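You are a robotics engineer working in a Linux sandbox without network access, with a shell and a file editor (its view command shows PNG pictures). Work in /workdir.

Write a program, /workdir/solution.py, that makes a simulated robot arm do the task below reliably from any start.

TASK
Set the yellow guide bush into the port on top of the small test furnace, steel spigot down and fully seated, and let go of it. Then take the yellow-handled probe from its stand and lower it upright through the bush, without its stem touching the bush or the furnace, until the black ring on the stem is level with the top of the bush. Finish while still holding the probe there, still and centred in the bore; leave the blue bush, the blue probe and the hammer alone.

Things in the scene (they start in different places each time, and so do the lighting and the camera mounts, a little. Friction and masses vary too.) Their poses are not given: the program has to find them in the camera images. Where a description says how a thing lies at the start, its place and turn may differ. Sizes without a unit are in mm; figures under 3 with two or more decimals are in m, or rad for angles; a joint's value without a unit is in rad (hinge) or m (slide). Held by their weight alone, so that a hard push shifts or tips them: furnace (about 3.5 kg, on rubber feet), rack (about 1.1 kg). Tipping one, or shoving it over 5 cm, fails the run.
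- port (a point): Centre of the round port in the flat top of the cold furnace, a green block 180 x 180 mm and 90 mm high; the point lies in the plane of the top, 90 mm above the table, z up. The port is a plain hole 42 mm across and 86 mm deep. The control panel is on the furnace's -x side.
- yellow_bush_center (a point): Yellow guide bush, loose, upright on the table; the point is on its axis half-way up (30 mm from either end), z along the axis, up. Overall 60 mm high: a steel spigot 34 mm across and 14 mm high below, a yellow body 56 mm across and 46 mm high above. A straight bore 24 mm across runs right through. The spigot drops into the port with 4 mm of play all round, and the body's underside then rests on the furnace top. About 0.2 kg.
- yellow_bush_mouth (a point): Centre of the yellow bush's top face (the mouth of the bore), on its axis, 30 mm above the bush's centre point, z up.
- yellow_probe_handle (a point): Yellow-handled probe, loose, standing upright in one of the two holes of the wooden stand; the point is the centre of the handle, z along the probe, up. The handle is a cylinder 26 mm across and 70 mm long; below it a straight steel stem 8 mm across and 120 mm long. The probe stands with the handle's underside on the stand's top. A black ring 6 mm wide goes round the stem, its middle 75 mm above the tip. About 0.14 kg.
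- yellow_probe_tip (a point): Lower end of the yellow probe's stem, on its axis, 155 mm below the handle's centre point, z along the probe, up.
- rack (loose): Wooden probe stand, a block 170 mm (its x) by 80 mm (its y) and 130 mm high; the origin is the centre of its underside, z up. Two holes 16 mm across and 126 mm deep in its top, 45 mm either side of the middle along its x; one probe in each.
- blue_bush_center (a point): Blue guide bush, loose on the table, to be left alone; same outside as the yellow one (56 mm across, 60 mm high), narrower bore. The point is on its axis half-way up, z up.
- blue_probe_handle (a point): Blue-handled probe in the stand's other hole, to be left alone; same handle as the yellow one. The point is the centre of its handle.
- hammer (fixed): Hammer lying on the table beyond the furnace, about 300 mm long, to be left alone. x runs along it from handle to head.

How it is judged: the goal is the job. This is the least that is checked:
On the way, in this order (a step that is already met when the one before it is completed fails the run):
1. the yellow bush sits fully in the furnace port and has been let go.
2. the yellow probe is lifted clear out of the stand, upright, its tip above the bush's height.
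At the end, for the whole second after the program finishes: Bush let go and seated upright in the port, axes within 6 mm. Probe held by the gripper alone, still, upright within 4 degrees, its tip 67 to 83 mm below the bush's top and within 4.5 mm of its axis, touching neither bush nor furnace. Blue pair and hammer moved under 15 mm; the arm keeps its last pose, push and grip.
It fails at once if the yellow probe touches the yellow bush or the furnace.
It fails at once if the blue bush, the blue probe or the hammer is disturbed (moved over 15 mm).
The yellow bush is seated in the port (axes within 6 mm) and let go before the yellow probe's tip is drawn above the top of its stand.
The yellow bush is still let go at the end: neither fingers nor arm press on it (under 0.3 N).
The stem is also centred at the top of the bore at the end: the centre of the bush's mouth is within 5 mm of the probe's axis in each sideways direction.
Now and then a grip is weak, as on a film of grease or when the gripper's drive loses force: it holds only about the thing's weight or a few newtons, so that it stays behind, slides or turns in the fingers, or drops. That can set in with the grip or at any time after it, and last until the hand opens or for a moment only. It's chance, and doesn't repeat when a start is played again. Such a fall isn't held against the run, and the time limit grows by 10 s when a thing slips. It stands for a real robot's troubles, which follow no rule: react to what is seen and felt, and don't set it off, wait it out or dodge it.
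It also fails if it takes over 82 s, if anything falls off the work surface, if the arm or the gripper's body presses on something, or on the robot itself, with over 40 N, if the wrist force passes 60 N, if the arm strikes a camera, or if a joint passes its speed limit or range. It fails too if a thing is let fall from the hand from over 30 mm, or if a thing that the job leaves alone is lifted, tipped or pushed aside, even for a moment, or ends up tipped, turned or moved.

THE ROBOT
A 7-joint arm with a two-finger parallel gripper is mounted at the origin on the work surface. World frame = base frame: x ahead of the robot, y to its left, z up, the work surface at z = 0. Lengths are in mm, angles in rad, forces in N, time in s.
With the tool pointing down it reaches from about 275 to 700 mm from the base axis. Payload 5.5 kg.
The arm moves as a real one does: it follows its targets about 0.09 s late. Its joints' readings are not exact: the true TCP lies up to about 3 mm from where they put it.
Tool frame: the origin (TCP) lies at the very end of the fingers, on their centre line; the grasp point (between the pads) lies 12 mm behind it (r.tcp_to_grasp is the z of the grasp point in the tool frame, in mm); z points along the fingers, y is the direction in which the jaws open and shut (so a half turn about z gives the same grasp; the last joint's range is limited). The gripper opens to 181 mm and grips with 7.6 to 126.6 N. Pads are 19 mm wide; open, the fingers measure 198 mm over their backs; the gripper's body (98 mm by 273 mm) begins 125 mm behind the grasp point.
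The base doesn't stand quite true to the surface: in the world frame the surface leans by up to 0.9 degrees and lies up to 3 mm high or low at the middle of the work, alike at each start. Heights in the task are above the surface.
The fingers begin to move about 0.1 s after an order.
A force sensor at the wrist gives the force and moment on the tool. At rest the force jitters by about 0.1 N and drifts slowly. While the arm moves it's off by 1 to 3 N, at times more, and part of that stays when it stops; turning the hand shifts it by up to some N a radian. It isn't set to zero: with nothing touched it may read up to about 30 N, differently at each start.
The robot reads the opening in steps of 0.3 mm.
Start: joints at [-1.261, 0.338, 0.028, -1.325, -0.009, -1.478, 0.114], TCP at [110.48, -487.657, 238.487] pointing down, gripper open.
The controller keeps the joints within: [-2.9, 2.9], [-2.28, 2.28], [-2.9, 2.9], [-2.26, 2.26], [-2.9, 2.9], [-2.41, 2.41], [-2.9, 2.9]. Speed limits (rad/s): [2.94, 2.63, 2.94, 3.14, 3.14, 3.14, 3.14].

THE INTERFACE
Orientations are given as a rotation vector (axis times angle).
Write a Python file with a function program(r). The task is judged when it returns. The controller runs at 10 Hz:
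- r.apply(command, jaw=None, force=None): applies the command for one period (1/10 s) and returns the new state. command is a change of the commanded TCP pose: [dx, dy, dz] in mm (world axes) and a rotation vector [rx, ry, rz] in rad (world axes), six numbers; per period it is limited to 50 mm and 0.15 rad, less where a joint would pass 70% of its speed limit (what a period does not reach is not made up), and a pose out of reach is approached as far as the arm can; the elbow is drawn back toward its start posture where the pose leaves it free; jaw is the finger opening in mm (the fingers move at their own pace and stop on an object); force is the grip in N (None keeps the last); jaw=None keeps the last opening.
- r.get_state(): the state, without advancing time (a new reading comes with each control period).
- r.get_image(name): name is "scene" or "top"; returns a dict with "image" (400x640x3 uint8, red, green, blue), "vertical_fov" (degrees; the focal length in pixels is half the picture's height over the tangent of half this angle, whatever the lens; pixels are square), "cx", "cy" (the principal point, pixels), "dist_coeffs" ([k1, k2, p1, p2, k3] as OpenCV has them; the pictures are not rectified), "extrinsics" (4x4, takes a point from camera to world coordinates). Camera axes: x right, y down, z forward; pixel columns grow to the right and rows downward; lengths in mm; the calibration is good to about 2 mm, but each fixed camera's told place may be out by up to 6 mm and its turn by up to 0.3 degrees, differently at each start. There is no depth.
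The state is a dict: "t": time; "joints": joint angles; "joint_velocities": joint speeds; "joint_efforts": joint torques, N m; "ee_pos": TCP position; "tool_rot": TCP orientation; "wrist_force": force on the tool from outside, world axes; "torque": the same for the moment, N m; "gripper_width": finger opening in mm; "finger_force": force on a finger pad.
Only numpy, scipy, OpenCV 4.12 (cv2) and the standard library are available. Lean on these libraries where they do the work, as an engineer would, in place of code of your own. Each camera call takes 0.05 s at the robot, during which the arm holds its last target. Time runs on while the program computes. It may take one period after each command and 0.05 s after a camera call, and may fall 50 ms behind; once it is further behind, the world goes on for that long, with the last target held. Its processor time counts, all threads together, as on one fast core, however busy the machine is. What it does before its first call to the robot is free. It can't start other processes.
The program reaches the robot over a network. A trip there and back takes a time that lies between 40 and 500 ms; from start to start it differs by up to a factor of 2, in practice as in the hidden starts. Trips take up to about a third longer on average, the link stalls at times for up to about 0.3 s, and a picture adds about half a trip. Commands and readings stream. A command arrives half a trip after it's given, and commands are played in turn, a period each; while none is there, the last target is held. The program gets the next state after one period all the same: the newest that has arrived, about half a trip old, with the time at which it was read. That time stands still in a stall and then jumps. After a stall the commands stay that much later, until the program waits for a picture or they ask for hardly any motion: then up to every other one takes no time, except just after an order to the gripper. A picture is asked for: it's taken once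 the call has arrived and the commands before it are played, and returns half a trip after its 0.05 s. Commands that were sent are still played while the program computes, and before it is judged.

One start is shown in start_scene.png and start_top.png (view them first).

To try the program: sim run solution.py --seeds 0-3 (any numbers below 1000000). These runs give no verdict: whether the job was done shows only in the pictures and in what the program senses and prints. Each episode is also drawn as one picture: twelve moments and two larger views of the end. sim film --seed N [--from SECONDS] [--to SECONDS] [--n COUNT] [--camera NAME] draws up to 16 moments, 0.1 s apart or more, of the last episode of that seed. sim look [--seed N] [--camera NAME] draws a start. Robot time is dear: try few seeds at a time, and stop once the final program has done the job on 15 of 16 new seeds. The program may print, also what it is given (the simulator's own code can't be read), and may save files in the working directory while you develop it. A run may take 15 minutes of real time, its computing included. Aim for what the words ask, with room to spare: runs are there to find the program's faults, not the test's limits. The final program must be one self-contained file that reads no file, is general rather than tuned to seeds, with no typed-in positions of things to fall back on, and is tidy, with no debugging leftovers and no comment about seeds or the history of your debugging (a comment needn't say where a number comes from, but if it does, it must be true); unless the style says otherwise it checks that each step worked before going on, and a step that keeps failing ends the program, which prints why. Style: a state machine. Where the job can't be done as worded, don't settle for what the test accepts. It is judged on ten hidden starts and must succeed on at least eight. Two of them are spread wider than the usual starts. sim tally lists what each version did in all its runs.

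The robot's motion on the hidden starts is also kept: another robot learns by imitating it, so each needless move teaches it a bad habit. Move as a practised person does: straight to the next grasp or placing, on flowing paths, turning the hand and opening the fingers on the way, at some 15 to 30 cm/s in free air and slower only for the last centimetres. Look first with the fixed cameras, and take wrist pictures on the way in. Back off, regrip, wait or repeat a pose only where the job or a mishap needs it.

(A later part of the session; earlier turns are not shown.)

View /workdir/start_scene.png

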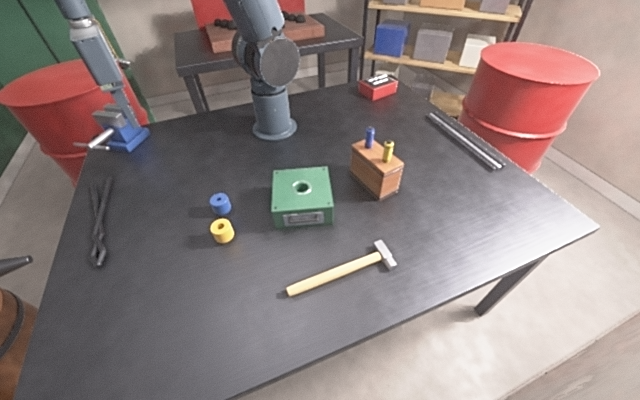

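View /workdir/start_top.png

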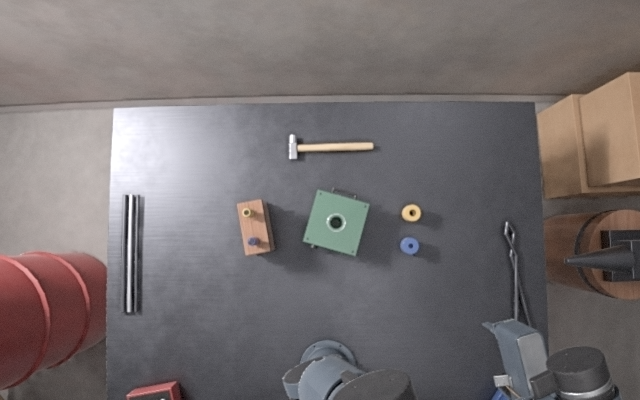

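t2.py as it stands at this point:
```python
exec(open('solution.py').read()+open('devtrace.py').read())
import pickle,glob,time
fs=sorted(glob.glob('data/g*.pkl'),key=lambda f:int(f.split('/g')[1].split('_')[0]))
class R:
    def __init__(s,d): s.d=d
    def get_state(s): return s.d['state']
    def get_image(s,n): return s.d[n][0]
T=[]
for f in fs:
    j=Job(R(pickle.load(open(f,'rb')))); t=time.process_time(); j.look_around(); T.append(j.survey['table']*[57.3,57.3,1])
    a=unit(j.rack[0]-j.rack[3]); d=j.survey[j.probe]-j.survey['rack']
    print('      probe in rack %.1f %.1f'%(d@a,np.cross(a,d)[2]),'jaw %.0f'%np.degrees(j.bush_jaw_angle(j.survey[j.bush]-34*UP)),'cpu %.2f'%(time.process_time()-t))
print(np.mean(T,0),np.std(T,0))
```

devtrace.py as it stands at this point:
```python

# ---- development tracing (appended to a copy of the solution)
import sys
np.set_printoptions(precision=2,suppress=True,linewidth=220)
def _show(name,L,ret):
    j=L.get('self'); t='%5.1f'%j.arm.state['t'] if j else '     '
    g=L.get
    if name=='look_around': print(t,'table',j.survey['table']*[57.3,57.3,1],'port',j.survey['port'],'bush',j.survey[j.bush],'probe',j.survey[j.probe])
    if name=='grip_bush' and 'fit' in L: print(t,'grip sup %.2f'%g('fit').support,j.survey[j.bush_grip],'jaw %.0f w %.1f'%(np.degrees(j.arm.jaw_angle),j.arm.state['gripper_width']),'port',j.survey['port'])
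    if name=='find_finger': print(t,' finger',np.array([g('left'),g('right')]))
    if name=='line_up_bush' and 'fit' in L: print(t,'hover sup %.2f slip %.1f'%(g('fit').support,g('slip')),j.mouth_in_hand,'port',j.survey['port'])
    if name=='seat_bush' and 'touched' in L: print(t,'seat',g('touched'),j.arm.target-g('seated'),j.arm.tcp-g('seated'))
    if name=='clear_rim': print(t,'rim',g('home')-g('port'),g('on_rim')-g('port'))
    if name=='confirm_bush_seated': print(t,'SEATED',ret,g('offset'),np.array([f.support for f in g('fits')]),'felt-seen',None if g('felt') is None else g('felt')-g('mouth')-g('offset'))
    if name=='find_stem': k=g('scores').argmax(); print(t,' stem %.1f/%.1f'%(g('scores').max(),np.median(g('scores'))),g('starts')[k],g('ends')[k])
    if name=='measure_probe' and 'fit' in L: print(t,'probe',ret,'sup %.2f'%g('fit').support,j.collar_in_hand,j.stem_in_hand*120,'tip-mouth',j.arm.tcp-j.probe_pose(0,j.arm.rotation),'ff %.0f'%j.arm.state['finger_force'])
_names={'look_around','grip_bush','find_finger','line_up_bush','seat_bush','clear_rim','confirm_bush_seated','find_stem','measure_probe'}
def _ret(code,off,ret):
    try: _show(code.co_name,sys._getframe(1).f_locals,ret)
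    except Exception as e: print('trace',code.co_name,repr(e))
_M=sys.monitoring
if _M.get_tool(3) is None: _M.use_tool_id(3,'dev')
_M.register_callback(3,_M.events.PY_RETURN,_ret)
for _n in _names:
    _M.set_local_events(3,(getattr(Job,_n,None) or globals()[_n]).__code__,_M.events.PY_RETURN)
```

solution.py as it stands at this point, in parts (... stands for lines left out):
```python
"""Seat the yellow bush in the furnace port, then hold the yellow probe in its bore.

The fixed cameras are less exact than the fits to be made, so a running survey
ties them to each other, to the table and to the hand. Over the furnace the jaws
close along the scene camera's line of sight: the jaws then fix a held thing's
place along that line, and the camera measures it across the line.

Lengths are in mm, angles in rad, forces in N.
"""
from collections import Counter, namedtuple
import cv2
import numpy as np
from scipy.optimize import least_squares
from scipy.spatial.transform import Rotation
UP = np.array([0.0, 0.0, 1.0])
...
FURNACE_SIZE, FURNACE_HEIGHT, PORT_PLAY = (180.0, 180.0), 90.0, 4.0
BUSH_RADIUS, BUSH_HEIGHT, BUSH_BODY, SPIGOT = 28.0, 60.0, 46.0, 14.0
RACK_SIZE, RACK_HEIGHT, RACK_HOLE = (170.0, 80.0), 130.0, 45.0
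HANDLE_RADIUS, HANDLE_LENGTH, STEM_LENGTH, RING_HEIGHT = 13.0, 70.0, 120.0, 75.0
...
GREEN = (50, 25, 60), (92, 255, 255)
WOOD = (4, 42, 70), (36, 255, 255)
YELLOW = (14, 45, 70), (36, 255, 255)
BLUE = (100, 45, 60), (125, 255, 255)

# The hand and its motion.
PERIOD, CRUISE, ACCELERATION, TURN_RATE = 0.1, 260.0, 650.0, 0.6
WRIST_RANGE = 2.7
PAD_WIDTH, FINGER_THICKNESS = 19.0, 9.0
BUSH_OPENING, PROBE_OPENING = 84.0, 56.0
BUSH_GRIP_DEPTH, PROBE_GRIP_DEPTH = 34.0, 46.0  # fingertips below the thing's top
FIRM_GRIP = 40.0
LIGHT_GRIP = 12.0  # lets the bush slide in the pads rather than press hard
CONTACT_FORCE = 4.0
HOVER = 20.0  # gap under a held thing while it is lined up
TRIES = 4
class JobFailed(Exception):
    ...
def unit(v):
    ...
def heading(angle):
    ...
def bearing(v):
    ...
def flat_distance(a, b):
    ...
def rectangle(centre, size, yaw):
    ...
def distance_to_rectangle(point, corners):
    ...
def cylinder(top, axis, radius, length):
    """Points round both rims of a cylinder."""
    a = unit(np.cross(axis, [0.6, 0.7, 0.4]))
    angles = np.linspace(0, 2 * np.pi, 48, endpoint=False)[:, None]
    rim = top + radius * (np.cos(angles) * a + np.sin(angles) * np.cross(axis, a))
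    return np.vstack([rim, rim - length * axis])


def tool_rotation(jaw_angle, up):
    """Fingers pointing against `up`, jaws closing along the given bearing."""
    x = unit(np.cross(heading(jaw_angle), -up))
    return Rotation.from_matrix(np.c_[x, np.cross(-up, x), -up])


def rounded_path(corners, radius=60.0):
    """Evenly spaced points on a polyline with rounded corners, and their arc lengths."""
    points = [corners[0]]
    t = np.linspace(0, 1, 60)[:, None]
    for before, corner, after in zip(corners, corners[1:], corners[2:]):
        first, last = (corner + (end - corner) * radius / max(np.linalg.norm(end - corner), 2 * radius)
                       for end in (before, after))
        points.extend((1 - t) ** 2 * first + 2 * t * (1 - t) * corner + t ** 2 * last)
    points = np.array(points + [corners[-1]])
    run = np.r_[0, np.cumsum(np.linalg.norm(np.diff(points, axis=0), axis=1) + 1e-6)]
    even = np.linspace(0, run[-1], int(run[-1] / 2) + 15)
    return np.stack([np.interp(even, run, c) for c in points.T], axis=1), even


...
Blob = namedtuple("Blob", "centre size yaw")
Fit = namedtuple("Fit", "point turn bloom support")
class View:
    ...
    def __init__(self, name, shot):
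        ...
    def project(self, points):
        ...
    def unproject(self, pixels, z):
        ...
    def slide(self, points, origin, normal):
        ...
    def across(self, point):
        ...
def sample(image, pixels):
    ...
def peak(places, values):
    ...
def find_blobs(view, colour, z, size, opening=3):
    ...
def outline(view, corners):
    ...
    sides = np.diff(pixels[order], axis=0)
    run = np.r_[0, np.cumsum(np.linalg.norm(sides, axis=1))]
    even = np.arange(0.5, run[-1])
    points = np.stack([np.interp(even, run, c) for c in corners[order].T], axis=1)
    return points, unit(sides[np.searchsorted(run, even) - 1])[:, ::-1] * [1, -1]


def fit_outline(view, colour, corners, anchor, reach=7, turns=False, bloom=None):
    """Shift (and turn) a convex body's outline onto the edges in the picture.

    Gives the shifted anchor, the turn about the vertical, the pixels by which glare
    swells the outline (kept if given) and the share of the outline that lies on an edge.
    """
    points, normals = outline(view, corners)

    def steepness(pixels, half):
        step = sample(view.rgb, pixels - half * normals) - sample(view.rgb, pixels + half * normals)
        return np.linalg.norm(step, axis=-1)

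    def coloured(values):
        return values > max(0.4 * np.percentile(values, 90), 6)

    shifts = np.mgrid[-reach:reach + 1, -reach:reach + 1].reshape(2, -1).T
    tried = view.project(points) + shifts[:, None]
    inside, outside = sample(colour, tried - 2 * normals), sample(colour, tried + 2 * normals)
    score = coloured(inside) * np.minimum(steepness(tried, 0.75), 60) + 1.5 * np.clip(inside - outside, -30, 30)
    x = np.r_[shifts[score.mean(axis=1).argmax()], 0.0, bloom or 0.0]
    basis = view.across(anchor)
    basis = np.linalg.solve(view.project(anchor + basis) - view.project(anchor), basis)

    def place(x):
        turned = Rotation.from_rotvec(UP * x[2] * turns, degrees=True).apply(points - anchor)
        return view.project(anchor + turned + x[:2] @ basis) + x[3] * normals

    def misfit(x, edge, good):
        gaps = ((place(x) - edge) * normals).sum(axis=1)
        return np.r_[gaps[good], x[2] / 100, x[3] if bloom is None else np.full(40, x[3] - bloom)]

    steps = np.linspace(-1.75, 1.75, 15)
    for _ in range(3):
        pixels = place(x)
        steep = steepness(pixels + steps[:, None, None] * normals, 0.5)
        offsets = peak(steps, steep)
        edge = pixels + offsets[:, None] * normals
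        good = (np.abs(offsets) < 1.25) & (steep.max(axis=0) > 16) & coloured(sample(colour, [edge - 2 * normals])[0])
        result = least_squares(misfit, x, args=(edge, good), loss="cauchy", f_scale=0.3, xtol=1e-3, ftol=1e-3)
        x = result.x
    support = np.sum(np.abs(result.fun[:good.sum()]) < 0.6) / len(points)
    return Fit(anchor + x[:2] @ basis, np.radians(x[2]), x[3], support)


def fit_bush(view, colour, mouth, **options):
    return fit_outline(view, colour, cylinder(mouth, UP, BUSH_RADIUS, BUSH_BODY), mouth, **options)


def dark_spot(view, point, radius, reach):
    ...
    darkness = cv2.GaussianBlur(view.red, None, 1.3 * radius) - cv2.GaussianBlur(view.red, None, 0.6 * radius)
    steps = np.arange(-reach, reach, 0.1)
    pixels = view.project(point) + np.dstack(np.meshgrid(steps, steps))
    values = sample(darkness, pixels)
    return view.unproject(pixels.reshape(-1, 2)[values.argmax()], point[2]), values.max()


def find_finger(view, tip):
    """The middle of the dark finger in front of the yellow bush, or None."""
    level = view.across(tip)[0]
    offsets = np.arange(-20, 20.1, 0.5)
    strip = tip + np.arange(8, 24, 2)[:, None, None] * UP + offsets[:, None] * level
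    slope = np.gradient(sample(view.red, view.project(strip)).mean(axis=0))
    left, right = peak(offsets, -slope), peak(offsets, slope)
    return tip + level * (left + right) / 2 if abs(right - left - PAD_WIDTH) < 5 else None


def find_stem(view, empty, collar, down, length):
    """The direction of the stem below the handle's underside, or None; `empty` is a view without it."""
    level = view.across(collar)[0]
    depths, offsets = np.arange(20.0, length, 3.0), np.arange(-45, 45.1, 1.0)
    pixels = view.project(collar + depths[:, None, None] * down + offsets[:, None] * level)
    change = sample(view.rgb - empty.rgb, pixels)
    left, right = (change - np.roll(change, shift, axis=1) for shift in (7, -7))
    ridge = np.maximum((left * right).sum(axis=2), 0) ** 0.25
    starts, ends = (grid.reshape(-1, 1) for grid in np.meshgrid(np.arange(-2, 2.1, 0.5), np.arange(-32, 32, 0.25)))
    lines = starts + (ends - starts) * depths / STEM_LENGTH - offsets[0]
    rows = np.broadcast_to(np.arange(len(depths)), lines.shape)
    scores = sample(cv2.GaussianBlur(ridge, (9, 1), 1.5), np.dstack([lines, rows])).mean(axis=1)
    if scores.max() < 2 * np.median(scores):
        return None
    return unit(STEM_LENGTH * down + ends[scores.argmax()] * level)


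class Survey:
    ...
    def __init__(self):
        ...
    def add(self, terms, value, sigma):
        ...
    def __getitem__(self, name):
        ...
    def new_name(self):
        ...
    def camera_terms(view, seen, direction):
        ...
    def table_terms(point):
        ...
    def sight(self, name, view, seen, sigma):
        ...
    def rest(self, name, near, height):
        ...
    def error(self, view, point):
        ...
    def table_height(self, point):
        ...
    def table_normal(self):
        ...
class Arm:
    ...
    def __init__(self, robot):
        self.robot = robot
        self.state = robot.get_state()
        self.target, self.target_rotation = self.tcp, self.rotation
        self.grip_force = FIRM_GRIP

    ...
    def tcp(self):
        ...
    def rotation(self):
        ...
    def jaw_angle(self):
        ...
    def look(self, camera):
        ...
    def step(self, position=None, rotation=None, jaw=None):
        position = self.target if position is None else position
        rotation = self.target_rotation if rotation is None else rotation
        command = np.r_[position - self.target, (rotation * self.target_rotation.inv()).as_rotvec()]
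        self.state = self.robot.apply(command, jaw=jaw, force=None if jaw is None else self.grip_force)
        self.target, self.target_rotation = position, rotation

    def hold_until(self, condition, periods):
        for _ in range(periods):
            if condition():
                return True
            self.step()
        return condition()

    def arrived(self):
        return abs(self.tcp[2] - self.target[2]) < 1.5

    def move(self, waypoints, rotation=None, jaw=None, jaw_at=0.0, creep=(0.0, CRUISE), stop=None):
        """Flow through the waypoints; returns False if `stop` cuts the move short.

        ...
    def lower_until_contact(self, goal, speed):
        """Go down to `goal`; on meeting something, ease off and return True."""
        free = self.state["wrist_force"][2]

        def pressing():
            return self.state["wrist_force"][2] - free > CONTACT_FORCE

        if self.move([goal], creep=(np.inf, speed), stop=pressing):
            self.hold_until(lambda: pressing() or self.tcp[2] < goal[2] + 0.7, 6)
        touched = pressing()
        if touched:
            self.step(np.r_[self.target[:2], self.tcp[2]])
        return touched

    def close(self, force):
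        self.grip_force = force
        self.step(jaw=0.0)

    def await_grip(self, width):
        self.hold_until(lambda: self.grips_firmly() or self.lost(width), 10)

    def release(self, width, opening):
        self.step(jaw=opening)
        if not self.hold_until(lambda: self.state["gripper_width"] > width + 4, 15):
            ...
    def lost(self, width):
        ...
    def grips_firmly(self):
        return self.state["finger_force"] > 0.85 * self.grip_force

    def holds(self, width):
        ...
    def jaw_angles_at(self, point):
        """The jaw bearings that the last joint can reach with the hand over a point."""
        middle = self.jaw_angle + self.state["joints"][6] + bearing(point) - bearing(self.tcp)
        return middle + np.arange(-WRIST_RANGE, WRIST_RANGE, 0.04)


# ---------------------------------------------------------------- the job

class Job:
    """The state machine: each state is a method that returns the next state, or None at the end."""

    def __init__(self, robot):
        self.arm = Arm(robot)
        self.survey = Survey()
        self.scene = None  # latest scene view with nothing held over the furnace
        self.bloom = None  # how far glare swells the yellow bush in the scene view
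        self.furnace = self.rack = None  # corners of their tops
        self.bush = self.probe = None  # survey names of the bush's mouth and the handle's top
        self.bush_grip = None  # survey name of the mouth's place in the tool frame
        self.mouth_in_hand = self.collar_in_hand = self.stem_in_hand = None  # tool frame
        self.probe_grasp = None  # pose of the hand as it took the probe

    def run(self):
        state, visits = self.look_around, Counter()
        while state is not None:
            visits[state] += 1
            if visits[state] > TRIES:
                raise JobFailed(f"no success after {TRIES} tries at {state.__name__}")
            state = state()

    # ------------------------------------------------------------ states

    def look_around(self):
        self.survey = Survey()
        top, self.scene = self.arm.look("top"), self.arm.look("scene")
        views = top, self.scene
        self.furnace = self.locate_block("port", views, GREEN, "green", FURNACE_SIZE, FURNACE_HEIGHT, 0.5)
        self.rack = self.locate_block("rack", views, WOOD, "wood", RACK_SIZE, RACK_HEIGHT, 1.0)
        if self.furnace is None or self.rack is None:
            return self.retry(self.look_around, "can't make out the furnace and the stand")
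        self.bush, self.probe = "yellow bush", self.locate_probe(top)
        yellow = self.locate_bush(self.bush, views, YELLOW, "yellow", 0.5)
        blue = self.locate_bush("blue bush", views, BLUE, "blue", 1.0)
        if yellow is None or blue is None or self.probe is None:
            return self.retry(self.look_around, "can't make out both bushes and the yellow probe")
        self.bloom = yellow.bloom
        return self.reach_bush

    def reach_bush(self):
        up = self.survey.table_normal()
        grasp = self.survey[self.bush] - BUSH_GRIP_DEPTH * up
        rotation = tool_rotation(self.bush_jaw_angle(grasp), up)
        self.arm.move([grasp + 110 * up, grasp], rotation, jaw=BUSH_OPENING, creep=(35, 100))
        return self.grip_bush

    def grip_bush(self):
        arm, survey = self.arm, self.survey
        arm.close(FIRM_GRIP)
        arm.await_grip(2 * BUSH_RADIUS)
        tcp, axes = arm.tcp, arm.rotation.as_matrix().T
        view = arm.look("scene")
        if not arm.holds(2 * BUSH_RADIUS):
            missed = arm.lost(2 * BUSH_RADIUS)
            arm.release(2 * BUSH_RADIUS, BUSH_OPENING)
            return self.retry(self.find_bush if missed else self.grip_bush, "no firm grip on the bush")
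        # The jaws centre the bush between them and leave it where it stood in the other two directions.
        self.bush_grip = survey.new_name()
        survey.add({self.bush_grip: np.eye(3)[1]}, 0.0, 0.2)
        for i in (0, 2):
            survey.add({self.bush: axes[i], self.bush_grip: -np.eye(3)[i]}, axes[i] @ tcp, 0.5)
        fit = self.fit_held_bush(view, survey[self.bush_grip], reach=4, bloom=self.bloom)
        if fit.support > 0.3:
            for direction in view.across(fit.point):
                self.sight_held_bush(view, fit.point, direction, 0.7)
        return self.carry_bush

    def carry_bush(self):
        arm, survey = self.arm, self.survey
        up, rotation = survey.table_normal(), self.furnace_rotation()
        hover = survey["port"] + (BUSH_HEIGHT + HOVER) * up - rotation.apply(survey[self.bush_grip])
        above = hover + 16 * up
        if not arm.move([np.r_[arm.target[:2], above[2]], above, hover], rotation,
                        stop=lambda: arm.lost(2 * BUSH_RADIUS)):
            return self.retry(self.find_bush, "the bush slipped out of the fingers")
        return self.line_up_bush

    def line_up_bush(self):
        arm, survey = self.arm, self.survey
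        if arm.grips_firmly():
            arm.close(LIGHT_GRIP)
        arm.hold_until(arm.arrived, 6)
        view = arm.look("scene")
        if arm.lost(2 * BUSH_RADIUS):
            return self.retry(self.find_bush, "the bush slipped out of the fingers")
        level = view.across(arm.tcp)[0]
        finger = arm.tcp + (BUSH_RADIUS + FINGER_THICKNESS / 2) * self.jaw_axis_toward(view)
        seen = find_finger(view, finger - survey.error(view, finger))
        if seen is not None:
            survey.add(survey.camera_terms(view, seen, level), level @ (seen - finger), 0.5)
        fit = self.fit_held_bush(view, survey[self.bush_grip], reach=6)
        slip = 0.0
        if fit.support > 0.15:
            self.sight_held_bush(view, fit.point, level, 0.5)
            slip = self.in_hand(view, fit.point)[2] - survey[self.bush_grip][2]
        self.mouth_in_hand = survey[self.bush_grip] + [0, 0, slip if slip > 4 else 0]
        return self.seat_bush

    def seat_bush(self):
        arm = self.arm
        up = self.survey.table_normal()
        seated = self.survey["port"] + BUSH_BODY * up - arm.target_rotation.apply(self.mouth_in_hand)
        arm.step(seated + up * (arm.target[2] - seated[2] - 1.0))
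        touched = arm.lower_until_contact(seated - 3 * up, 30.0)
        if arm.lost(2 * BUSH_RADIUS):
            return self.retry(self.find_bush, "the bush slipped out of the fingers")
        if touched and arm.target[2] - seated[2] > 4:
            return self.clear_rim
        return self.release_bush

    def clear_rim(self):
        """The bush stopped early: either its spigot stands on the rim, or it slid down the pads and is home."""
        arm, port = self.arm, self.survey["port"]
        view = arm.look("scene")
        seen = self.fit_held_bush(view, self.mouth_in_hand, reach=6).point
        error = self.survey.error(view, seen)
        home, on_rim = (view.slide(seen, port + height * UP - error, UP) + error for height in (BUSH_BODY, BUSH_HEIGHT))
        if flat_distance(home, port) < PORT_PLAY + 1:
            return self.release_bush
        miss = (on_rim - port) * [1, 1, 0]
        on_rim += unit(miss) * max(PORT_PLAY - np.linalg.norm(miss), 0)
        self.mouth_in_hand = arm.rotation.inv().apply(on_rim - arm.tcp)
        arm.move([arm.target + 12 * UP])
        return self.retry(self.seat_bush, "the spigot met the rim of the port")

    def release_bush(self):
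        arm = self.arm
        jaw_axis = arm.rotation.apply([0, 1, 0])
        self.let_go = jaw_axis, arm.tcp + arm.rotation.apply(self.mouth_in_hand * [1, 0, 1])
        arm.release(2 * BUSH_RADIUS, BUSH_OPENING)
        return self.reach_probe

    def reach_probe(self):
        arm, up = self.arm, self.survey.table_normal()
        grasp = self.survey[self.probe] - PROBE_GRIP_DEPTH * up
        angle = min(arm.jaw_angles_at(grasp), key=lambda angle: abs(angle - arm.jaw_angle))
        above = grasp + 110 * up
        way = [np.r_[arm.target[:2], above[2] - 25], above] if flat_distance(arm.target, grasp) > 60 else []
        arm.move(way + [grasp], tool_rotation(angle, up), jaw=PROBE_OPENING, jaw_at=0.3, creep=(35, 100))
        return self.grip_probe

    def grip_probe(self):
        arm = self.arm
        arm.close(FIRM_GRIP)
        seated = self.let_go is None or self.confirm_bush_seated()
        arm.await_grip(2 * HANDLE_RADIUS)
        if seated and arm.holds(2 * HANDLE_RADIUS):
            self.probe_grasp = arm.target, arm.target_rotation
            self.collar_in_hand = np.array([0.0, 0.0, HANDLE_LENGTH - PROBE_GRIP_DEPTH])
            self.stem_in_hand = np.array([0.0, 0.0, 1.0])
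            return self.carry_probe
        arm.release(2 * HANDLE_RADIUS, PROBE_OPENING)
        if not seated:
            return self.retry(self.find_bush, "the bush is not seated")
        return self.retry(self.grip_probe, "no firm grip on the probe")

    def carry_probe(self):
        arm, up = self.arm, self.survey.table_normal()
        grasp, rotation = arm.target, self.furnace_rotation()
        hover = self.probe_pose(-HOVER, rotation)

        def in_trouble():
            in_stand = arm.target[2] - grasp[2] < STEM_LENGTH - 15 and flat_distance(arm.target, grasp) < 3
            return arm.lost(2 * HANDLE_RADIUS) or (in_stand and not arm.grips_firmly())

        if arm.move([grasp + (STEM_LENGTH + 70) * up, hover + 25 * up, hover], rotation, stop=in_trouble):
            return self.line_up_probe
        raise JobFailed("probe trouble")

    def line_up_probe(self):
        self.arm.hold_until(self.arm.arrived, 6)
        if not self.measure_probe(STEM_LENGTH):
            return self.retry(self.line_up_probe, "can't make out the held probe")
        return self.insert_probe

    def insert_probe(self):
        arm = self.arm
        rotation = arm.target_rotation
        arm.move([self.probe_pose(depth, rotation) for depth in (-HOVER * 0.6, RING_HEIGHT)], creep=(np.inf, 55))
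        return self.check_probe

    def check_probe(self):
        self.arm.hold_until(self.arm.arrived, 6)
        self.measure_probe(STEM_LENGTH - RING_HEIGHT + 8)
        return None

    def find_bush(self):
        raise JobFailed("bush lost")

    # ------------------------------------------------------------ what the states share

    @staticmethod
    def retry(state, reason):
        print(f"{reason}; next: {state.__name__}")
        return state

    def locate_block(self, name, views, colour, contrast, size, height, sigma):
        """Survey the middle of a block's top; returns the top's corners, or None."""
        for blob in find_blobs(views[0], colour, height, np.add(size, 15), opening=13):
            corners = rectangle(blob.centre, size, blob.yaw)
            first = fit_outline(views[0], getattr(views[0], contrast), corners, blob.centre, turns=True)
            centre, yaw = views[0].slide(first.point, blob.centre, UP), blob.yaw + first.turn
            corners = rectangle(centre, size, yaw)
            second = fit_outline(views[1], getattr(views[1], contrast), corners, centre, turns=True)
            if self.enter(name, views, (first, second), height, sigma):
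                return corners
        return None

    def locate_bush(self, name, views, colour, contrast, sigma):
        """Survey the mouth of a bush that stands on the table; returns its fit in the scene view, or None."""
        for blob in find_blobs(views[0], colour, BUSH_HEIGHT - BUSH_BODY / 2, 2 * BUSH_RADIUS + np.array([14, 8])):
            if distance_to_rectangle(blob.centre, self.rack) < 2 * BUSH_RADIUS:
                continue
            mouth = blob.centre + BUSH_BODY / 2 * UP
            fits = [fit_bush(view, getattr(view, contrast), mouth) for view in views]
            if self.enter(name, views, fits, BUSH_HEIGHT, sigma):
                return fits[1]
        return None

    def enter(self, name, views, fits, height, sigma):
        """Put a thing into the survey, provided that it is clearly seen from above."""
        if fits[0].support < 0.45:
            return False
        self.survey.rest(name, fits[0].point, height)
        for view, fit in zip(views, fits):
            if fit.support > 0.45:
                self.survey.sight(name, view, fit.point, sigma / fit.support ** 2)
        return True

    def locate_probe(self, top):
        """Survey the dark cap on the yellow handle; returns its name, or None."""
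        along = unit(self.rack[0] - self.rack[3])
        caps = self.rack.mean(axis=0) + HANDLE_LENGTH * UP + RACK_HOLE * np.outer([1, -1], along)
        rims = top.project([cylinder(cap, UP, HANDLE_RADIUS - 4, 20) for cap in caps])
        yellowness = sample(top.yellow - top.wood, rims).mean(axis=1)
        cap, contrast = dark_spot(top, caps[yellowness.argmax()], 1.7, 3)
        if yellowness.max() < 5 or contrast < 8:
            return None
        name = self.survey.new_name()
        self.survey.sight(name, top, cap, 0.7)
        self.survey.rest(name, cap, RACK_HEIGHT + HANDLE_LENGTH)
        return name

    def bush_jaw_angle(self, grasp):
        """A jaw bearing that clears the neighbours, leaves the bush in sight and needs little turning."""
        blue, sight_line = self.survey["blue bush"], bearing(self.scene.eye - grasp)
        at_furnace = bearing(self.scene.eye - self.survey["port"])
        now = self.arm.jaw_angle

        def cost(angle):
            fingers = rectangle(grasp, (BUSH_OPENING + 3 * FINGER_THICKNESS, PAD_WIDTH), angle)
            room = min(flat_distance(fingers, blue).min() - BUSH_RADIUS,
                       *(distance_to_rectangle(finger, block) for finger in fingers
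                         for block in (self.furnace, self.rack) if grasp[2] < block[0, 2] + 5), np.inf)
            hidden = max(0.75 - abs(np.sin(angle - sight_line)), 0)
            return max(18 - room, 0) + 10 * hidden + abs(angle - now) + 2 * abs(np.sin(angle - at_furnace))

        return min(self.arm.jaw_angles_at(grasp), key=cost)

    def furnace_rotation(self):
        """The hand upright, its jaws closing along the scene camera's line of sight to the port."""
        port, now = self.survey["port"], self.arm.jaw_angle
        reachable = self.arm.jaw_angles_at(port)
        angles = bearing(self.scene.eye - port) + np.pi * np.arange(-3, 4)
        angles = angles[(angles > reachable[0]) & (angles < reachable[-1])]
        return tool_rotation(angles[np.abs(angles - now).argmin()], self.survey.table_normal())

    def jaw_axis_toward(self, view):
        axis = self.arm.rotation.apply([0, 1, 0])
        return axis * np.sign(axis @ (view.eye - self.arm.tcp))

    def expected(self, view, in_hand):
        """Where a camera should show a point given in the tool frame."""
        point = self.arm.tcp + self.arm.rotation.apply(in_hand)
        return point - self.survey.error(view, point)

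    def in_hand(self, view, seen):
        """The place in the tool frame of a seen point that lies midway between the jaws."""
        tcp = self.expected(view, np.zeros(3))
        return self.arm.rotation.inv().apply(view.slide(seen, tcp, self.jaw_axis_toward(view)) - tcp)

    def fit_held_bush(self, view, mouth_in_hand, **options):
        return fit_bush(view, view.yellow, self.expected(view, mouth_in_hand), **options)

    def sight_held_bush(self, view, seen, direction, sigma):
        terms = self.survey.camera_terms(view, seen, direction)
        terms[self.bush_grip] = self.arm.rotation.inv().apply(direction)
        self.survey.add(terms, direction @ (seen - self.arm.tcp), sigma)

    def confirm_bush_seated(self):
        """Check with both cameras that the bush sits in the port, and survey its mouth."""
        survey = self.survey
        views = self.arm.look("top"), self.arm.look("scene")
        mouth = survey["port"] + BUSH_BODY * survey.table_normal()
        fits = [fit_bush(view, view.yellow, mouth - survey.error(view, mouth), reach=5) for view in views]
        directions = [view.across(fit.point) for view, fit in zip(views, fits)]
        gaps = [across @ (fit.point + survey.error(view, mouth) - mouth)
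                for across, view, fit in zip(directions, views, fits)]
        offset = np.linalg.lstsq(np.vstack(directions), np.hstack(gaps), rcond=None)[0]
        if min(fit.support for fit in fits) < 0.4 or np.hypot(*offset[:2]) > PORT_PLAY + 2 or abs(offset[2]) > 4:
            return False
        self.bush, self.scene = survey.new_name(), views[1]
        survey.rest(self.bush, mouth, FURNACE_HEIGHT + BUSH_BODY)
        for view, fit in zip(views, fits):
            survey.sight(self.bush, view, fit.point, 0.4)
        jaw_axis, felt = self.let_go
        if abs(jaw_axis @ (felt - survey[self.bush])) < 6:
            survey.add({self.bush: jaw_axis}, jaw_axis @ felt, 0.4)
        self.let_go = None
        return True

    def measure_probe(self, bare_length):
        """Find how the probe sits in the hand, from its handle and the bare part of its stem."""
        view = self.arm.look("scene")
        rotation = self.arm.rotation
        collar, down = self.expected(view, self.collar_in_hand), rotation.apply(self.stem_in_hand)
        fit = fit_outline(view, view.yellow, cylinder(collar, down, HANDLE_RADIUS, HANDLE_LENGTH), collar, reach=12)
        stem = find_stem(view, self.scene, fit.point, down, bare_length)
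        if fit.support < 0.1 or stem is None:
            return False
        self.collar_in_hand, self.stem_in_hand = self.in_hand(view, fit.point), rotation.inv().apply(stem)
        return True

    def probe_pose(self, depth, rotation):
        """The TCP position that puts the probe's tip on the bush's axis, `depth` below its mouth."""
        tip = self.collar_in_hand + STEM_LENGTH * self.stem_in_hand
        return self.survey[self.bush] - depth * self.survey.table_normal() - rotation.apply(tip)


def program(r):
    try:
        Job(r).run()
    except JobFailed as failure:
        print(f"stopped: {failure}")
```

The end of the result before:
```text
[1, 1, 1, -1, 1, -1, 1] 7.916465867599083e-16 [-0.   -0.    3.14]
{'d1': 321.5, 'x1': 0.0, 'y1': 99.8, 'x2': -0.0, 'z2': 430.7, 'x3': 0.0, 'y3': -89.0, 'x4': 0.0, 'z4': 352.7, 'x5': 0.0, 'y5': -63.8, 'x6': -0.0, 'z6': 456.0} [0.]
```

```bash
cd /workdir; cat > ed.py <<'E'
class Ed:
    def __init__(s,f='solution.py'): s.f=f; s.t=open(f).read()
    def rep(s,a,b):
        assert s.t.count(a)==1,(s.t.count(a),a); s.t=s.t.replace(a,b)
    def span(s,a,b,new):
        i=s.t.index(a); j=s.t.index(b,i+1); s.t=s.t[:i]+new+s.t[j:]
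    def save(s): open(s.f,'w').write(s.t)
E
python3 - <<'E'
from ed import Ed
e=Ed()
e.span('ties them to each other','Lengths are in mm','''ties them to each other, to the table and to the hand. Bush and probe are put in
with the jaws closing in the same direction: the jaws then line them up in that
direction, and the scene camera lines them up in the other.

''')
e.span('WRIST_RANGE = 2.7','TRIES = 4','''SHOULDER, HAND_LENGTH = 321.5 * UP, 456.0  # the hand's length is from wrist to TCP
EASY_REACH = 730.0  # shoulder to wrist with the elbow still well bent
WRIST_RANGE = 2.7
JAW_TO_SIGHT_LINE = np.radians(145)  # keeps the hand's body out of the scene camera's way
PAD_WIDTH, FINGER_THICKNESS, PAD_TO_TCP = 19.0, 9.0, 12.0
BUSH_OPENING, PROBE_OPENING = 84.0, 56.0
BUSH_GRIP_DEPTH, PROBE_GRIP_DEPTH = 22.0, 36.0  # middle of the pads below the thing's top
GRIP = 16.0  # light enough that a blocked thing slides in the pads instead of pressing hard
CONTACT_FORCE = 4.0
HOVER = 20.0  # gap under a held thing while it is lined up
''')
e.span('def tool_rotation','def rounded_path','''def tool_rotation(jaw_angle, lean, up):
    """Jaws closing along the given bearing, fingers pointing against `up` but for a lean about the jaw axis."""
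    x = unit(np.cross(heading(jaw_angle), -up))
    return Rotation.from_matrix(np.c_[x, np.cross(-up, x), -up]) * Rotation.from_euler("y", -lean)


def lean_to_reach(points, jaw_angle):
    """The least lean of the hand that brings the points within easy reach."""
    leans = np.linspace(-0.6, 0.6, 61)[:, None, None]
    wrists = np.array(points) + HAND_LENGTH * (np.cos(leans) * UP + np.sin(leans) * heading(jaw_angle + np.pi / 2))
    stretch = np.linalg.norm(wrists - SHOULDER, axis=2).max(axis=1)
    return leans.flat[np.argmin(np.maximum(stretch - EASY_REACH, 0) + 40 * np.abs(leans.ravel()))]


''')
e.rep('''def fit_outline(view, colour, corners, anchor, reach=7, turns=False, bloom=None):
    """Shift (and turn) a convex body's outline onto the edges in the picture.''','''def fit_outline(view, colour, bodies, anchor, reach=7, turns=False, bloom=None):
    """Shift (and turn) the outlines of convex bodies together onto the edges in the picture.''')
e.rep("points, normals = outline(view, corners)","points, normals = map(np.vstack, zip(*(outline(view, corners) for corners in bodies)))")
e.rep("    return fit_outline(view, colour, cylinder(mouth, UP, BUSH_RADIUS, BUSH_BODY), mouth, **options)",
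'''    """Fit the outline of an upright bush and the rim of its top face."""
    bodies = [cylinder(mouth, UP, BUSH_RADIUS, length) for length in (BUSH_BODY, 0.0)]
    return fit_outline(view, colour, bodies, mouth, **options)''')
e.span('def find_finger','def find_stem','''def find_pad_edge(view, edge, outward):
    """How far along `outward` a pad's edge shows on the yellow bush from the points `edge`, or None."""
    offsets = np.arange(-12, 20.1, 0.5)
    yellow = sample(view.yellow, view.project(edge[:, None] + offsets[:, None] * outward)).mean(axis=0)
    # Colour is blurred, so at the edge it has half the strength that it has 5 mm further out.
    on_finger = np.flatnonzero((yellow[:-10] < 0.5 * yellow[10:]) & (yellow[10:] > 12))
    return offsets[on_finger[-1]] if len(on_finger) and offsets[on_finger[-1]] < 11 else None


''')
e.rep('''"""The direction of the stem below the handle's underside, or None; `empty` is a view without it."""''','''"""Where the line of the stem shows at the tip's level, or None; `empty` is a view without the probe."""''')
e.rep("def find_stem(view, empty, collar, down, length):","def find_stem(view, empty, collar, down):")
e.rep("np.arange(20.0, length, 3.0)","np.arange(20.0, STEM_LENGTH, 3.0)")
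e.rep("return unit(STEM_LENGTH * down + ends[scores.argmax()] * level)","return collar + STEM_LENGTH * down + ends[scores.argmax()] * level")
e.rep("        self.grip_force = FIRM_GRIP\n","")
e.rep("force=None if jaw is None else self.grip_force","force=None if jaw is None else GRIP")
e.span("    def arrived","    def move",'''    def settle(self):
        """Let the hand catch up with its target; if some of the motion was lost, go on from where it is."""
        self.hold_until(lambda: abs(self.tcp[2] - self.target[2]) < 2.5, 10)
        if np.linalg.norm(self.tcp - self.target) > 6:
            self.target, self.target_rotation = self.tcp, self.rotation

''')
e.span("    def close","    def await_grip","")
e.rep("0.85 * self.grip_force","0.88 * GRIP")
e.span("class Job:","def program",'''class Job:
    """The state machine: each state is a method that returns the next state, or None at the end."""

    def __init__(self, robot):
        self.arm = Arm(robot)
        self.home = self.arm.target, self.arm.target_rotation
        self.survey = Survey()
        self.scene = None  # latest scene view with nothing held over the furnace
        self.bloom = None  # how far glare swells the yellow bush in the scene view
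        self.furnace = self.rack = None  # corners of their tops
        self.bush = self.probe = None  # survey names of the bush's mouth and the handle's top
        self.bush_grip = None  # survey name of the mouth's place in the tool frame
        self.mouth_in_hand = self.collar_in_hand = self.stem_in_hand = None  # tool frame
        self.lean = 0.0  # of the hand on the bush
        self.let_go = None  # jaw axis and place of the mouth as the bush was released
        self.bush_confirmed = False

    def run(self):
        state, visits = self.look_around, Counter()
        while state is not None:
            visits[state] += 1
            if visits[state] > TRIES:
                raise JobFailed(f"no success after {TRIES} tries at {state.__name__}")
            state = state()

    # ------------------------------------------------------------ states: the bush

    def look_around(self):
        self.survey = Survey()
        top, self.scene = views = self.arm.look("top"), self.arm.look("scene")
        self.furnace = self.locate_block("port", views, GREEN, "green", FURNACE_SIZE, FURNACE_HEIGHT, 0.5)
        self.rack = self.locate_block("rack", views, WOOD, "wood", RACK_SIZE, RACK_HEIGHT, 1.0)
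        if self.furnace is None or self.rack is None:
            return self.retry(self.look_around, "can't make out the furnace and the stand")
        self.bush, self.probe = "yellow bush", self.locate_probe(top)
        yellow = self.locate_bush(self.bush, views, YELLOW, "yellow", 0.4)
        blue = self.locate_bush("blue bush", views, BLUE, "blue", 1.0)
        if yellow is None or blue is None or self.probe is None:
            return self.retry(self.look_around, "can't make out both bushes and the yellow probe")
        self.bloom = yellow.bloom
        return self.reach_bush

    def reach_bush(self):
        pads = self.survey[self.bush] - BUSH_GRIP_DEPTH * self.up
        angle = self.bush_jaw_angle(pads)
        self.lean = lean_to_reach([pads + 20 * UP], angle)
        self.approach(pads, tool_rotation(angle, self.lean, self.up), BUSH_OPENING)
        return self.grip_bush

    def grip_bush(self):
        arm, survey = self.arm, self.survey
        arm.step(jaw=0.0)
        arm.await_grip(2 * BUSH_RADIUS)
        tcp, axes = arm.tcp, arm.rotation.as_matrix().T
        view = arm.look("scene")
        if not arm.holds(2 * BUSH_RADIUS):
            missed = arm.lost(2 * BUSH_RADIUS)
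            arm.release(2 * BUSH_RADIUS, BUSH_OPENING)
            return self.retry(self.find_bush if missed else self.grip_bush, "no firm grip on the bush")
        # The jaws centre the bush between them and leave it where it stood in the other two directions.
        self.bush_grip = survey.new_name()
        survey.add({self.bush_grip: np.eye(3)[1]}, 0.0, 0.2)
        for i in (0, 2):
            survey.add({self.bush: axes[i], self.bush_grip: -np.eye(3)[i]}, axes[i] @ tcp, 0.5)
        fit = self.fit_held_bush(view, survey[self.bush_grip], reach=4, bloom=self.bloom)
        if fit.support > 0.3:
            for direction in view.across(fit.point):
                self.sight_held_bush(view, fit.point, direction, 0.5 / fit.support)
        return self.carry_bush

    def carry_bush(self):
        arm, survey = self.arm, self.survey
        rotation = tool_rotation(self.working_jaw_angle, self.lean, self.up)
        hover = survey["port"] + (BUSH_HEIGHT + HOVER) * self.up - rotation.apply(survey[self.bush_grip])
        above = hover + 16 * self.up
        if not arm.move([np.r_[arm.target[:2], above[2]], above, hover], rotation,
                        stop=lambda: arm.lost(2 * BUSH_RADIUS)):
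            return self.retry(self.find_bush, "the bush slipped out of the fingers")
        return self.line_up_bush

    def line_up_bush(self):
        arm, survey = self.arm, self.survey
        arm.settle()
        view = arm.look("scene")
        if arm.lost(2 * BUSH_RADIUS):
            return self.retry(self.find_bush, "the bush slipped out of the fingers")
        fit = self.fit_held_bush(view, survey[self.bush_grip], reach=7)
        slip = np.zeros(3)
        if fit.support > 0.2:
            shift = self.in_hand(view, fit.point) - survey[self.bush_grip]
            if np.linalg.norm(shift) > 5:
                slip = shift
            else:
                for direction, sigma in zip(view.across(fit.point), (0.4, 0.8)):
                    self.sight_held_bush(view, fit.point, direction, sigma)
                self.sight_pad(view)
        self.mouth_in_hand = survey[self.bush_grip] + slip
        return self.seat_bush

    def seat_bush(self):
        arm = self.arm
        seated = self.survey["port"] + BUSH_BODY * self.up - arm.target_rotation.apply(self.mouth_in_hand)
        touched = arm.lower_until_contact(seated - 3 * self.up, 30.0)
        if arm.lost(2 * BUSH_RADIUS):
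            return self.retry(self.find_bush, "the bush slipped out of the fingers")
        if touched and arm.target[2] - seated[2] > 5:
            return self.clear_rim
        return self.release_bush

    def clear_rim(self):
        """The bush stopped early: either its spigot stands on the rim, or it slid down the pads and is home."""
        arm, port = self.arm, self.survey["port"]
        view = arm.look("scene")
        seen = self.fit_held_bush(view, self.mouth_in_hand, reach=7).point
        error = self.survey.error(view, seen)
        home, on_rim = (view.slide(seen, port + height * UP - error, UP) + error for height in (BUSH_BODY, BUSH_HEIGHT))
        if flat_distance(home, port) < PORT_PLAY + 1:
            return self.release_bush
        miss = (on_rim - port) * [1, 1, 0]
        on_rim += unit(miss) * max(PORT_PLAY - np.linalg.norm(miss), 0)
        self.mouth_in_hand = arm.rotation.inv().apply(on_rim - arm.tcp)
        arm.move([arm.target + 12 * UP])
        return self.retry(self.seat_bush, "the spigot met the rim of the port")

    def release_bush(self):
        arm = self.arm
        self.let_go = arm.rotation.apply([0, 1, 0]), arm.tcp + arm.rotation.apply(self.mouth_in_hand * [1, 0, 1])
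        arm.release(2 * BUSH_RADIUS, BUSH_OPENING)
        return self.reach_probe

    def find_bush(self):
        """Look for a bush that got away: first where it last stood, then everywhere."""
        arm, survey = self.arm, self.survey
        self.let_go = None
        last = survey[self.bush]
        view = arm.look("scene")
        fit = fit_bush(view, view.yellow, last - survey.error(view, last), reach=10)
        if fit.support > 0.7:
            self.bush = survey.new_name()
            self.enter(self.bush, [view], [fit], last[2] - survey.table_height(last), 0.5)
            return self.reach_bush
        if flat_distance(arm.target, survey[self.probe]) > 60:
            arm.move([arm.target + 90 * UP, self.home[0]], self.home[1])
            arm.settle()
        views = arm.look("top"), arm.look("scene")
        for blob in self.bush_blobs(views[0], YELLOW):
            for height in (BUSH_HEIGHT, FURNACE_HEIGHT + BUSH_BODY, FURNACE_HEIGHT + BUSH_HEIGHT):
                guess = views[0].slide(blob.centre, (height + survey.table_height(blob.centre)) * UP, UP)
                guess += survey.error(views[0], guess)
                mouth, fits = self.triangulate_bush(views, guess)
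                if mouth is not None and abs(mouth[2] - guess[2]) < SPIGOT / 2:
                    if self.is_seated(mouth):
                        return self.reach_probe
                    self.bush = survey.new_name()
                    self.enter(self.bush, views, fits, mouth[2] - survey.table_height(mouth), 0.5)
                    return self.reach_bush
        raise JobFailed("the yellow bush is not standing upright anywhere in sight")

    # ------------------------------------------------------------ states: the probe

    def reach_probe(self):
        pads = self.survey[self.probe] - PROBE_GRIP_DEPTH * self.up
        lift = (STEM_LENGTH + HOVER) * UP
        over_bush = np.r_[self.survey["port"][:2], pads[2]]
        lean = lean_to_reach([pads + lift, over_bush + lift], self.working_jaw_angle)
        self.approach(pads, tool_rotation(self.working_jaw_angle, lean, self.up), PROBE_OPENING)
        return self.grip_probe

    def grip_probe(self):
        arm = self.arm
        arm.step(jaw=0.0)
        self.bush_confirmed = self.bush_confirmed or self.confirm_bush_seated()
        arm.await_grip(2 * HANDLE_RADIUS)
        if self.bush_confirmed and arm.holds(2 * HANDLE_RADIUS):
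            self.stem_in_hand = arm.target_rotation.inv().apply(-self.up)
            self.collar_in_hand = (HANDLE_LENGTH - PROBE_GRIP_DEPTH) * self.stem_in_hand - [0, 0, PAD_TO_TCP]
            return self.carry_probe
        arm.release(2 * HANDLE_RADIUS, PROBE_OPENING)
        if not self.bush_confirmed:
            return self.retry(self.find_bush, "the bush is not seated")
        return self.retry(self.grip_probe, "no firm grip on the probe")

    def carry_probe(self):
        arm = self.arm
        grasp, hover = arm.target, self.probe_pose(-HOVER)

        def in_trouble():
            in_stand = arm.target[2] - grasp[2] < STEM_LENGTH - 15 and flat_distance(arm.target, grasp) < 3
            return arm.lost(2 * HANDLE_RADIUS) or (in_stand and not arm.grips_firmly())

        if arm.move([grasp + (STEM_LENGTH + 65) * self.up, hover + 25 * self.up, hover], stop=in_trouble):
            return self.line_up_probe
        if arm.lost(2 * HANDLE_RADIUS):
            return self.retry(self.find_probe, "the probe slipped out of the fingers")
        arm.move([grasp], creep=(np.inf, 100))
        arm.settle()
        arm.release(2 * HANDLE_RADIUS, PROBE_OPENING)
        return self.retry(self.grip_probe, "the grip on the probe went weak")

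    def line_up_probe(self):
        self.arm.settle()
        if not self.measure_probe():
            return self.retry(self.line_up_probe, "can't make out the held probe")
        return self.insert_probe

    def insert_probe(self):
        self.arm.move([self.probe_pose(depth) for depth in (-HOVER * 0.6, RING_HEIGHT)], creep=(np.inf, 55))
        return self.check_probe

    def check_probe(self):
        self.arm.settle()
        self.measure_probe()
        return None

    def find_probe(self):
        self.arm.release(2 * HANDLE_RADIUS, PROBE_OPENING)
        return self.reach_probe

    # ------------------------------------------------------------ planning

    @staticmethod
    def retry(state, reason):
        print(f"{reason}; next: {state.__name__}")
        return state

    @property
    def up(self):
        return self.survey.table_normal()

    @property
    def working_jaw_angle(self):
        return bearing(self.scene.eye - self.furnace.mean(axis=0)) + JAW_TO_SIGHT_LINE

    def approach(self, pads, rotation, opening):
        """Rise clear of whatever is between the fingers, cross over and bring the pads down to a point."""
        arm = self.arm
        grasp = pads + rotation.apply([0, 0, PAD_TO_TCP])
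        if flat_distance(arm.target, grasp) < 40:
            arm.release(opening - 10, opening)
            way = [np.r_[grasp[:2], max(arm.target[2] - 20, grasp[2] + 70)]]
        elif flat_distance(arm.target, self.home[0]) < 40:
            way = [grasp + 110 * self.up]
        else:
            way = [arm.target + 120 * UP, grasp + 110 * self.up]
        arm.move(way + [grasp], rotation, jaw=opening, jaw_at=0.3, creep=(35, 100))

    def bush_jaw_angle(self, pads):
        """A jaw bearing that clears the neighbours, leaves the bush in sight and needs little turning."""
        blue, sight_line = self.survey["blue bush"], bearing(self.scene.eye - pads)
        blocks = [block for block in (self.furnace, self.rack) if pads[2] < block[0, 2]]
        working = heading(self.working_jaw_angle)

        def cost(angle):
            corners = rectangle(pads, (BUSH_OPENING + 3 * FINGER_THICKNESS, PAD_WIDTH), angle)
            room = min([flat_distance(corners, blue).min() - BUSH_RADIUS]
                       + [distance_to_rectangle(corner, block) for corner in corners for block in blocks])
            hidden = max(0.7 - abs(np.sin(angle - sight_line)), 0)
            return max(18 - room, 0) + 10 * hidden + 3 * np.linalg.norm(heading(angle) - working)

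        return min(self.arm.jaw_angles_at(pads), key=cost)

    def probe_pose(self, depth):
        """The TCP position that puts the probe's tip on the bush's axis, `depth` below its mouth."""
        tip = self.collar_in_hand + STEM_LENGTH * self.stem_in_hand
        return self.survey[self.bush] - depth * self.up - self.arm.target_rotation.apply(tip)

    # ------------------------------------------------------------ measuring

    def locate_block(self, name, views, colour, contrast, size, height, sigma):
        """Survey the middle of a block's top; returns the top's corners, or None."""
        for blob in find_blobs(views[0], colour, height, np.add(size, 15), opening=13):
            corners = rectangle(blob.centre, size, blob.yaw)
            first = fit_outline(views[0], getattr(views[0], contrast), [corners], blob.centre, turns=True)
            centre, yaw = views[0].slide(first.point, blob.centre, UP), blob.yaw + first.turn
            corners = rectangle(centre, size, yaw)
            second = fit_outline(views[1], getattr(views[1], contrast), [corners], centre, turns=True)
            if first.support > 0.4:
                self.enter(name, views, (first, second), height, sigma)
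                return corners
        return None

    def bush_blobs(self, top, colour):
        blobs = find_blobs(top, colour, BUSH_HEIGHT - BUSH_BODY / 2, 2 * BUSH_RADIUS + np.array([14, 8]))
        return [blob for blob in blobs if distance_to_rectangle(top.slide(blob.centre, self.rack[0], UP), self.rack) > 15]

    def locate_bush(self, name, views, colour, contrast, sigma):
        """Survey the mouth of a bush that stands on the table; returns its fit in the scene view, or None."""
        for blob in self.bush_blobs(views[0], colour):
            fits = [fit_bush(view, getattr(view, contrast), blob.centre + BUSH_BODY / 2 * UP) for view in views]
            if fits[0].support > 0.4:
                self.enter(name, views, fits, BUSH_HEIGHT, sigma)
                return fits[1]
        return None

    def enter(self, name, views, fits, height, sigma):
        """Put a point into the survey, from its height above the table and the views that show it clearly."""
        self.survey.rest(name, fits[0].point, height)
        for view, fit in zip(views, fits):
            if fit.support > 0.35:
                self.survey.sight(name, view, fit.point, sigma / fit.support ** 2)

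    def locate_probe(self, top):
        """Survey the dark cap on the yellow handle; returns its name, or None."""
        along = unit(self.rack[0] - self.rack[3])
        caps = self.rack.mean(axis=0) + HANDLE_LENGTH * UP + RACK_HOLE * np.outer([1, -1], along)
        rims = top.project([cylinder(cap, UP, HANDLE_RADIUS - 4, 20) for cap in caps])
        yellowness = sample(top.yellow - top.wood, rims).mean(axis=1)
        cap, contrast = dark_spot(top, caps[yellowness.argmax()], 1.7, 3)
        if yellowness.max() < 5 or contrast < 8:
            return None
        name = self.survey.new_name()
        self.survey.sight(name, top, cap, 0.7)
        self.survey.rest(name, cap, RACK_HEIGHT + HANDLE_LENGTH)
        return name

    def expected(self, view, in_hand):
        """Where a camera should show a point given in the tool frame."""
        point = self.arm.tcp + self.arm.rotation.apply(in_hand)
        return point - self.survey.error(view, point)

    def in_hand(self, view, seen):
        """The place in the tool frame of a seen point that lies midway between the jaws."""
        tcp, rotation = self.expected(view, np.zeros(3)), self.arm.rotation
        return rotation.inv().apply(view.slide(seen, tcp, rotation.apply([0, 1, 0])) - tcp)

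    def fit_held_bush(self, view, mouth_in_hand, **options):
        return fit_bush(view, view.yellow, self.expected(view, mouth_in_hand), **options)

    def sight_held_bush(self, view, seen, direction, sigma):
        terms = self.survey.camera_terms(view, seen, direction)
        terms[self.bush_grip] = self.arm.rotation.inv().apply(direction)
        self.survey.add(terms, direction @ (seen - self.arm.tcp), sigma)

    def sight_pad(self, view):
        """Tie the camera to the hand by the edge of the near pad against the held bush."""
        edge = np.array([[-PAD_WIDTH / 2, -BUSH_RADIUS, -z] for z in range(6, 22, 2)])
        shown = self.expected(view, edge)
        level = view.across(shown[0])[0]
        offset = find_pad_edge(view, shown, level)
        if offset is not None:
            seen, felt = shown[0] + offset * level, self.arm.tcp + self.arm.rotation.apply(edge[0])
            self.survey.add(self.survey.camera_terms(view, seen, level), level @ (seen - felt), 1.0)

    def triangulate_bush(self, views, guess):
        """The mouth of the upright yellow bush near `guess` (None if it isn't there) and its fits."""
        errors = [self.survey.error(view, guess) for view in views]
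        fits = [fit_bush(view, view.yellow, guess - error, reach=5) for view, error in zip(views, errors)]
        if min(fit.support for fit in fits) <= 0.35 or dark_spot(views[0], fits[0].point, 3, 2)[1] < 12:
            return None, fits
        directions = [view.across(fit.point) for view, fit in zip(views, fits)]
        values = [across @ (fit.point + error) for across, fit, error in zip(directions, fits, errors)]
        return np.linalg.lstsq(np.vstack(directions), np.hstack(values), rcond=None)[0], fits

    def is_seated(self, mouth):
        port = self.survey["port"]
        return flat_distance(mouth, port) < PORT_PLAY + 2 and abs(mouth[2] - port[2] - BUSH_BODY) < 5

    def confirm_bush_seated(self):
        """Check with both cameras that the bush sits in the port, and survey its mouth."""
        survey = self.survey
        views = self.arm.look("top"), self.arm.look("scene")
        mouth, fits = self.triangulate_bush(views, survey["port"] + BUSH_BODY * self.up)
        if mouth is None or not self.is_seated(mouth):
            return False
        self.bush, self.scene = survey.new_name(), views[1]
        self.enter(self.bush, views, fits, FURNACE_HEIGHT + BUSH_BODY, 0.25)
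        if self.let_go is not None:
            jaw_axis, felt = self.let_go
            if abs(jaw_axis @ (felt - mouth)) < 5:
                survey.add({self.bush: jaw_axis}, jaw_axis @ felt, 0.4)
        return True

    def measure_probe(self):
        """Find how the probe sits in the hand, from its handle and its stem."""
        view = self.arm.look("scene")
        collar, down = self.expected(view, self.collar_in_hand), self.arm.rotation.apply(self.stem_in_hand)
        fit = fit_outline(view, view.yellow, [cylinder(collar, down, HANDLE_RADIUS, HANDLE_LENGTH)], collar, reach=12)
        tip = find_stem(view, self.scene, fit.point, down)
        if fit.support < 0.1 or tip is None:
            return False
        self.collar_in_hand = self.in_hand(view, fit.point)
        self.stem_in_hand = unit(self.in_hand(view, tip) - self.collar_in_hand)
        return True


''')
e.rep("        if self.move([goal], creep=(np.inf, speed), stop=pressing):","        if self.move([np.r_[goal[:2], self.target[2] - 4], goal], creep=(np.inf, speed), stop=pressing):")
e.rep('"""Go down to `goal`;','"""Line up over `goal` and go down to it;')
e.rep("TRIES = 4","TRIES = 5")
e.save()
d=Ed('devtrace.py')
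d.span("    if name=='find_finger'","    if name=='seat_bush'","""    if name=='sight_pad': print(t,' pad',g('offset'))
    if name=='line_up_bush' and 'fit' in L: print(t,'hover sup %.2f shift'%g('fit').support,g('shift'),j.mouth_in_hand,'port',j.survey['port'])
    if name=='reach_probe': print(t,'lean %.2f'%g('lean'))
""")
d.span("    if name=='confirm","    if name=='find_stem'","""    if name=='confirm_bush_seated': print(t,'SEATED',ret,None if g('mouth') is None else g('mouth')-j.survey['port']-46*j.up,np.array([f.support for f in g('fits')]),'felt-seen',None if g('felt') is None else g('felt')-g('mouth'))
""")
d.rep("j.collar_in_hand,j.stem_in_hand*120,","'collar shift',j.expected(g('view'),j.collar_in_hand)-g('collar'),'stem',j.arm.rotation.apply(j.stem_in_hand)*120+120*j.up,")
d.rep("j.probe_pose(0,j.arm.rotation)","j.probe_pose(0)")
d.rep("'find_finger','line","'sight_pad','reach_probe','line")
d.save()
E
python3 t2.py | tail -7; python3 -c "
from solution import *
r=tool_rotation(np.radians(125),0.3,UP); print(r.apply([0,0,1]),r.apply([1,0,0]),heading(np.radians(215)),lean_to_reach([[600,350,310]],np.radians(125)),lean_to_reach([[660,-100,310]],np.radians(130)))"
```

```text
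  0.0 table [-0.06  0.33  0.88] port [483.32 129.55  91.71] bush [ 467.48 -213.08   59.64] probe [542.67 365.66 202.93]
      probe in rack -45.6 0.3 jaw -247 cpu 0.11
  0.0 table [-0.04  0.45 -0.25] port [423.16  92.76  90.56] bush [ 419.47 -357.63   56.99] probe [432.91 444.31 203.33]
      probe in rack -46.1 -0.9 jaw -237 cpu 0.12
  0.0 table [0.   0.61 0.48] port [508.22 -55.92  89.91] bush [ 558.48 -407.6    56.08] probe [560.49 344.01 204.15]
      probe in rack -44.1 0.2 jaw -228 cpu 0.12
[0.04 0.5  0.4 ] [0.08 0.11 0.84]
[ 0.24207598  0.16950343 -0.95533649] [-0.78256584 -0.5479585  -0.29552021] [-0.81915204 -0.57357644  0.        ] 0.24 0.28
```

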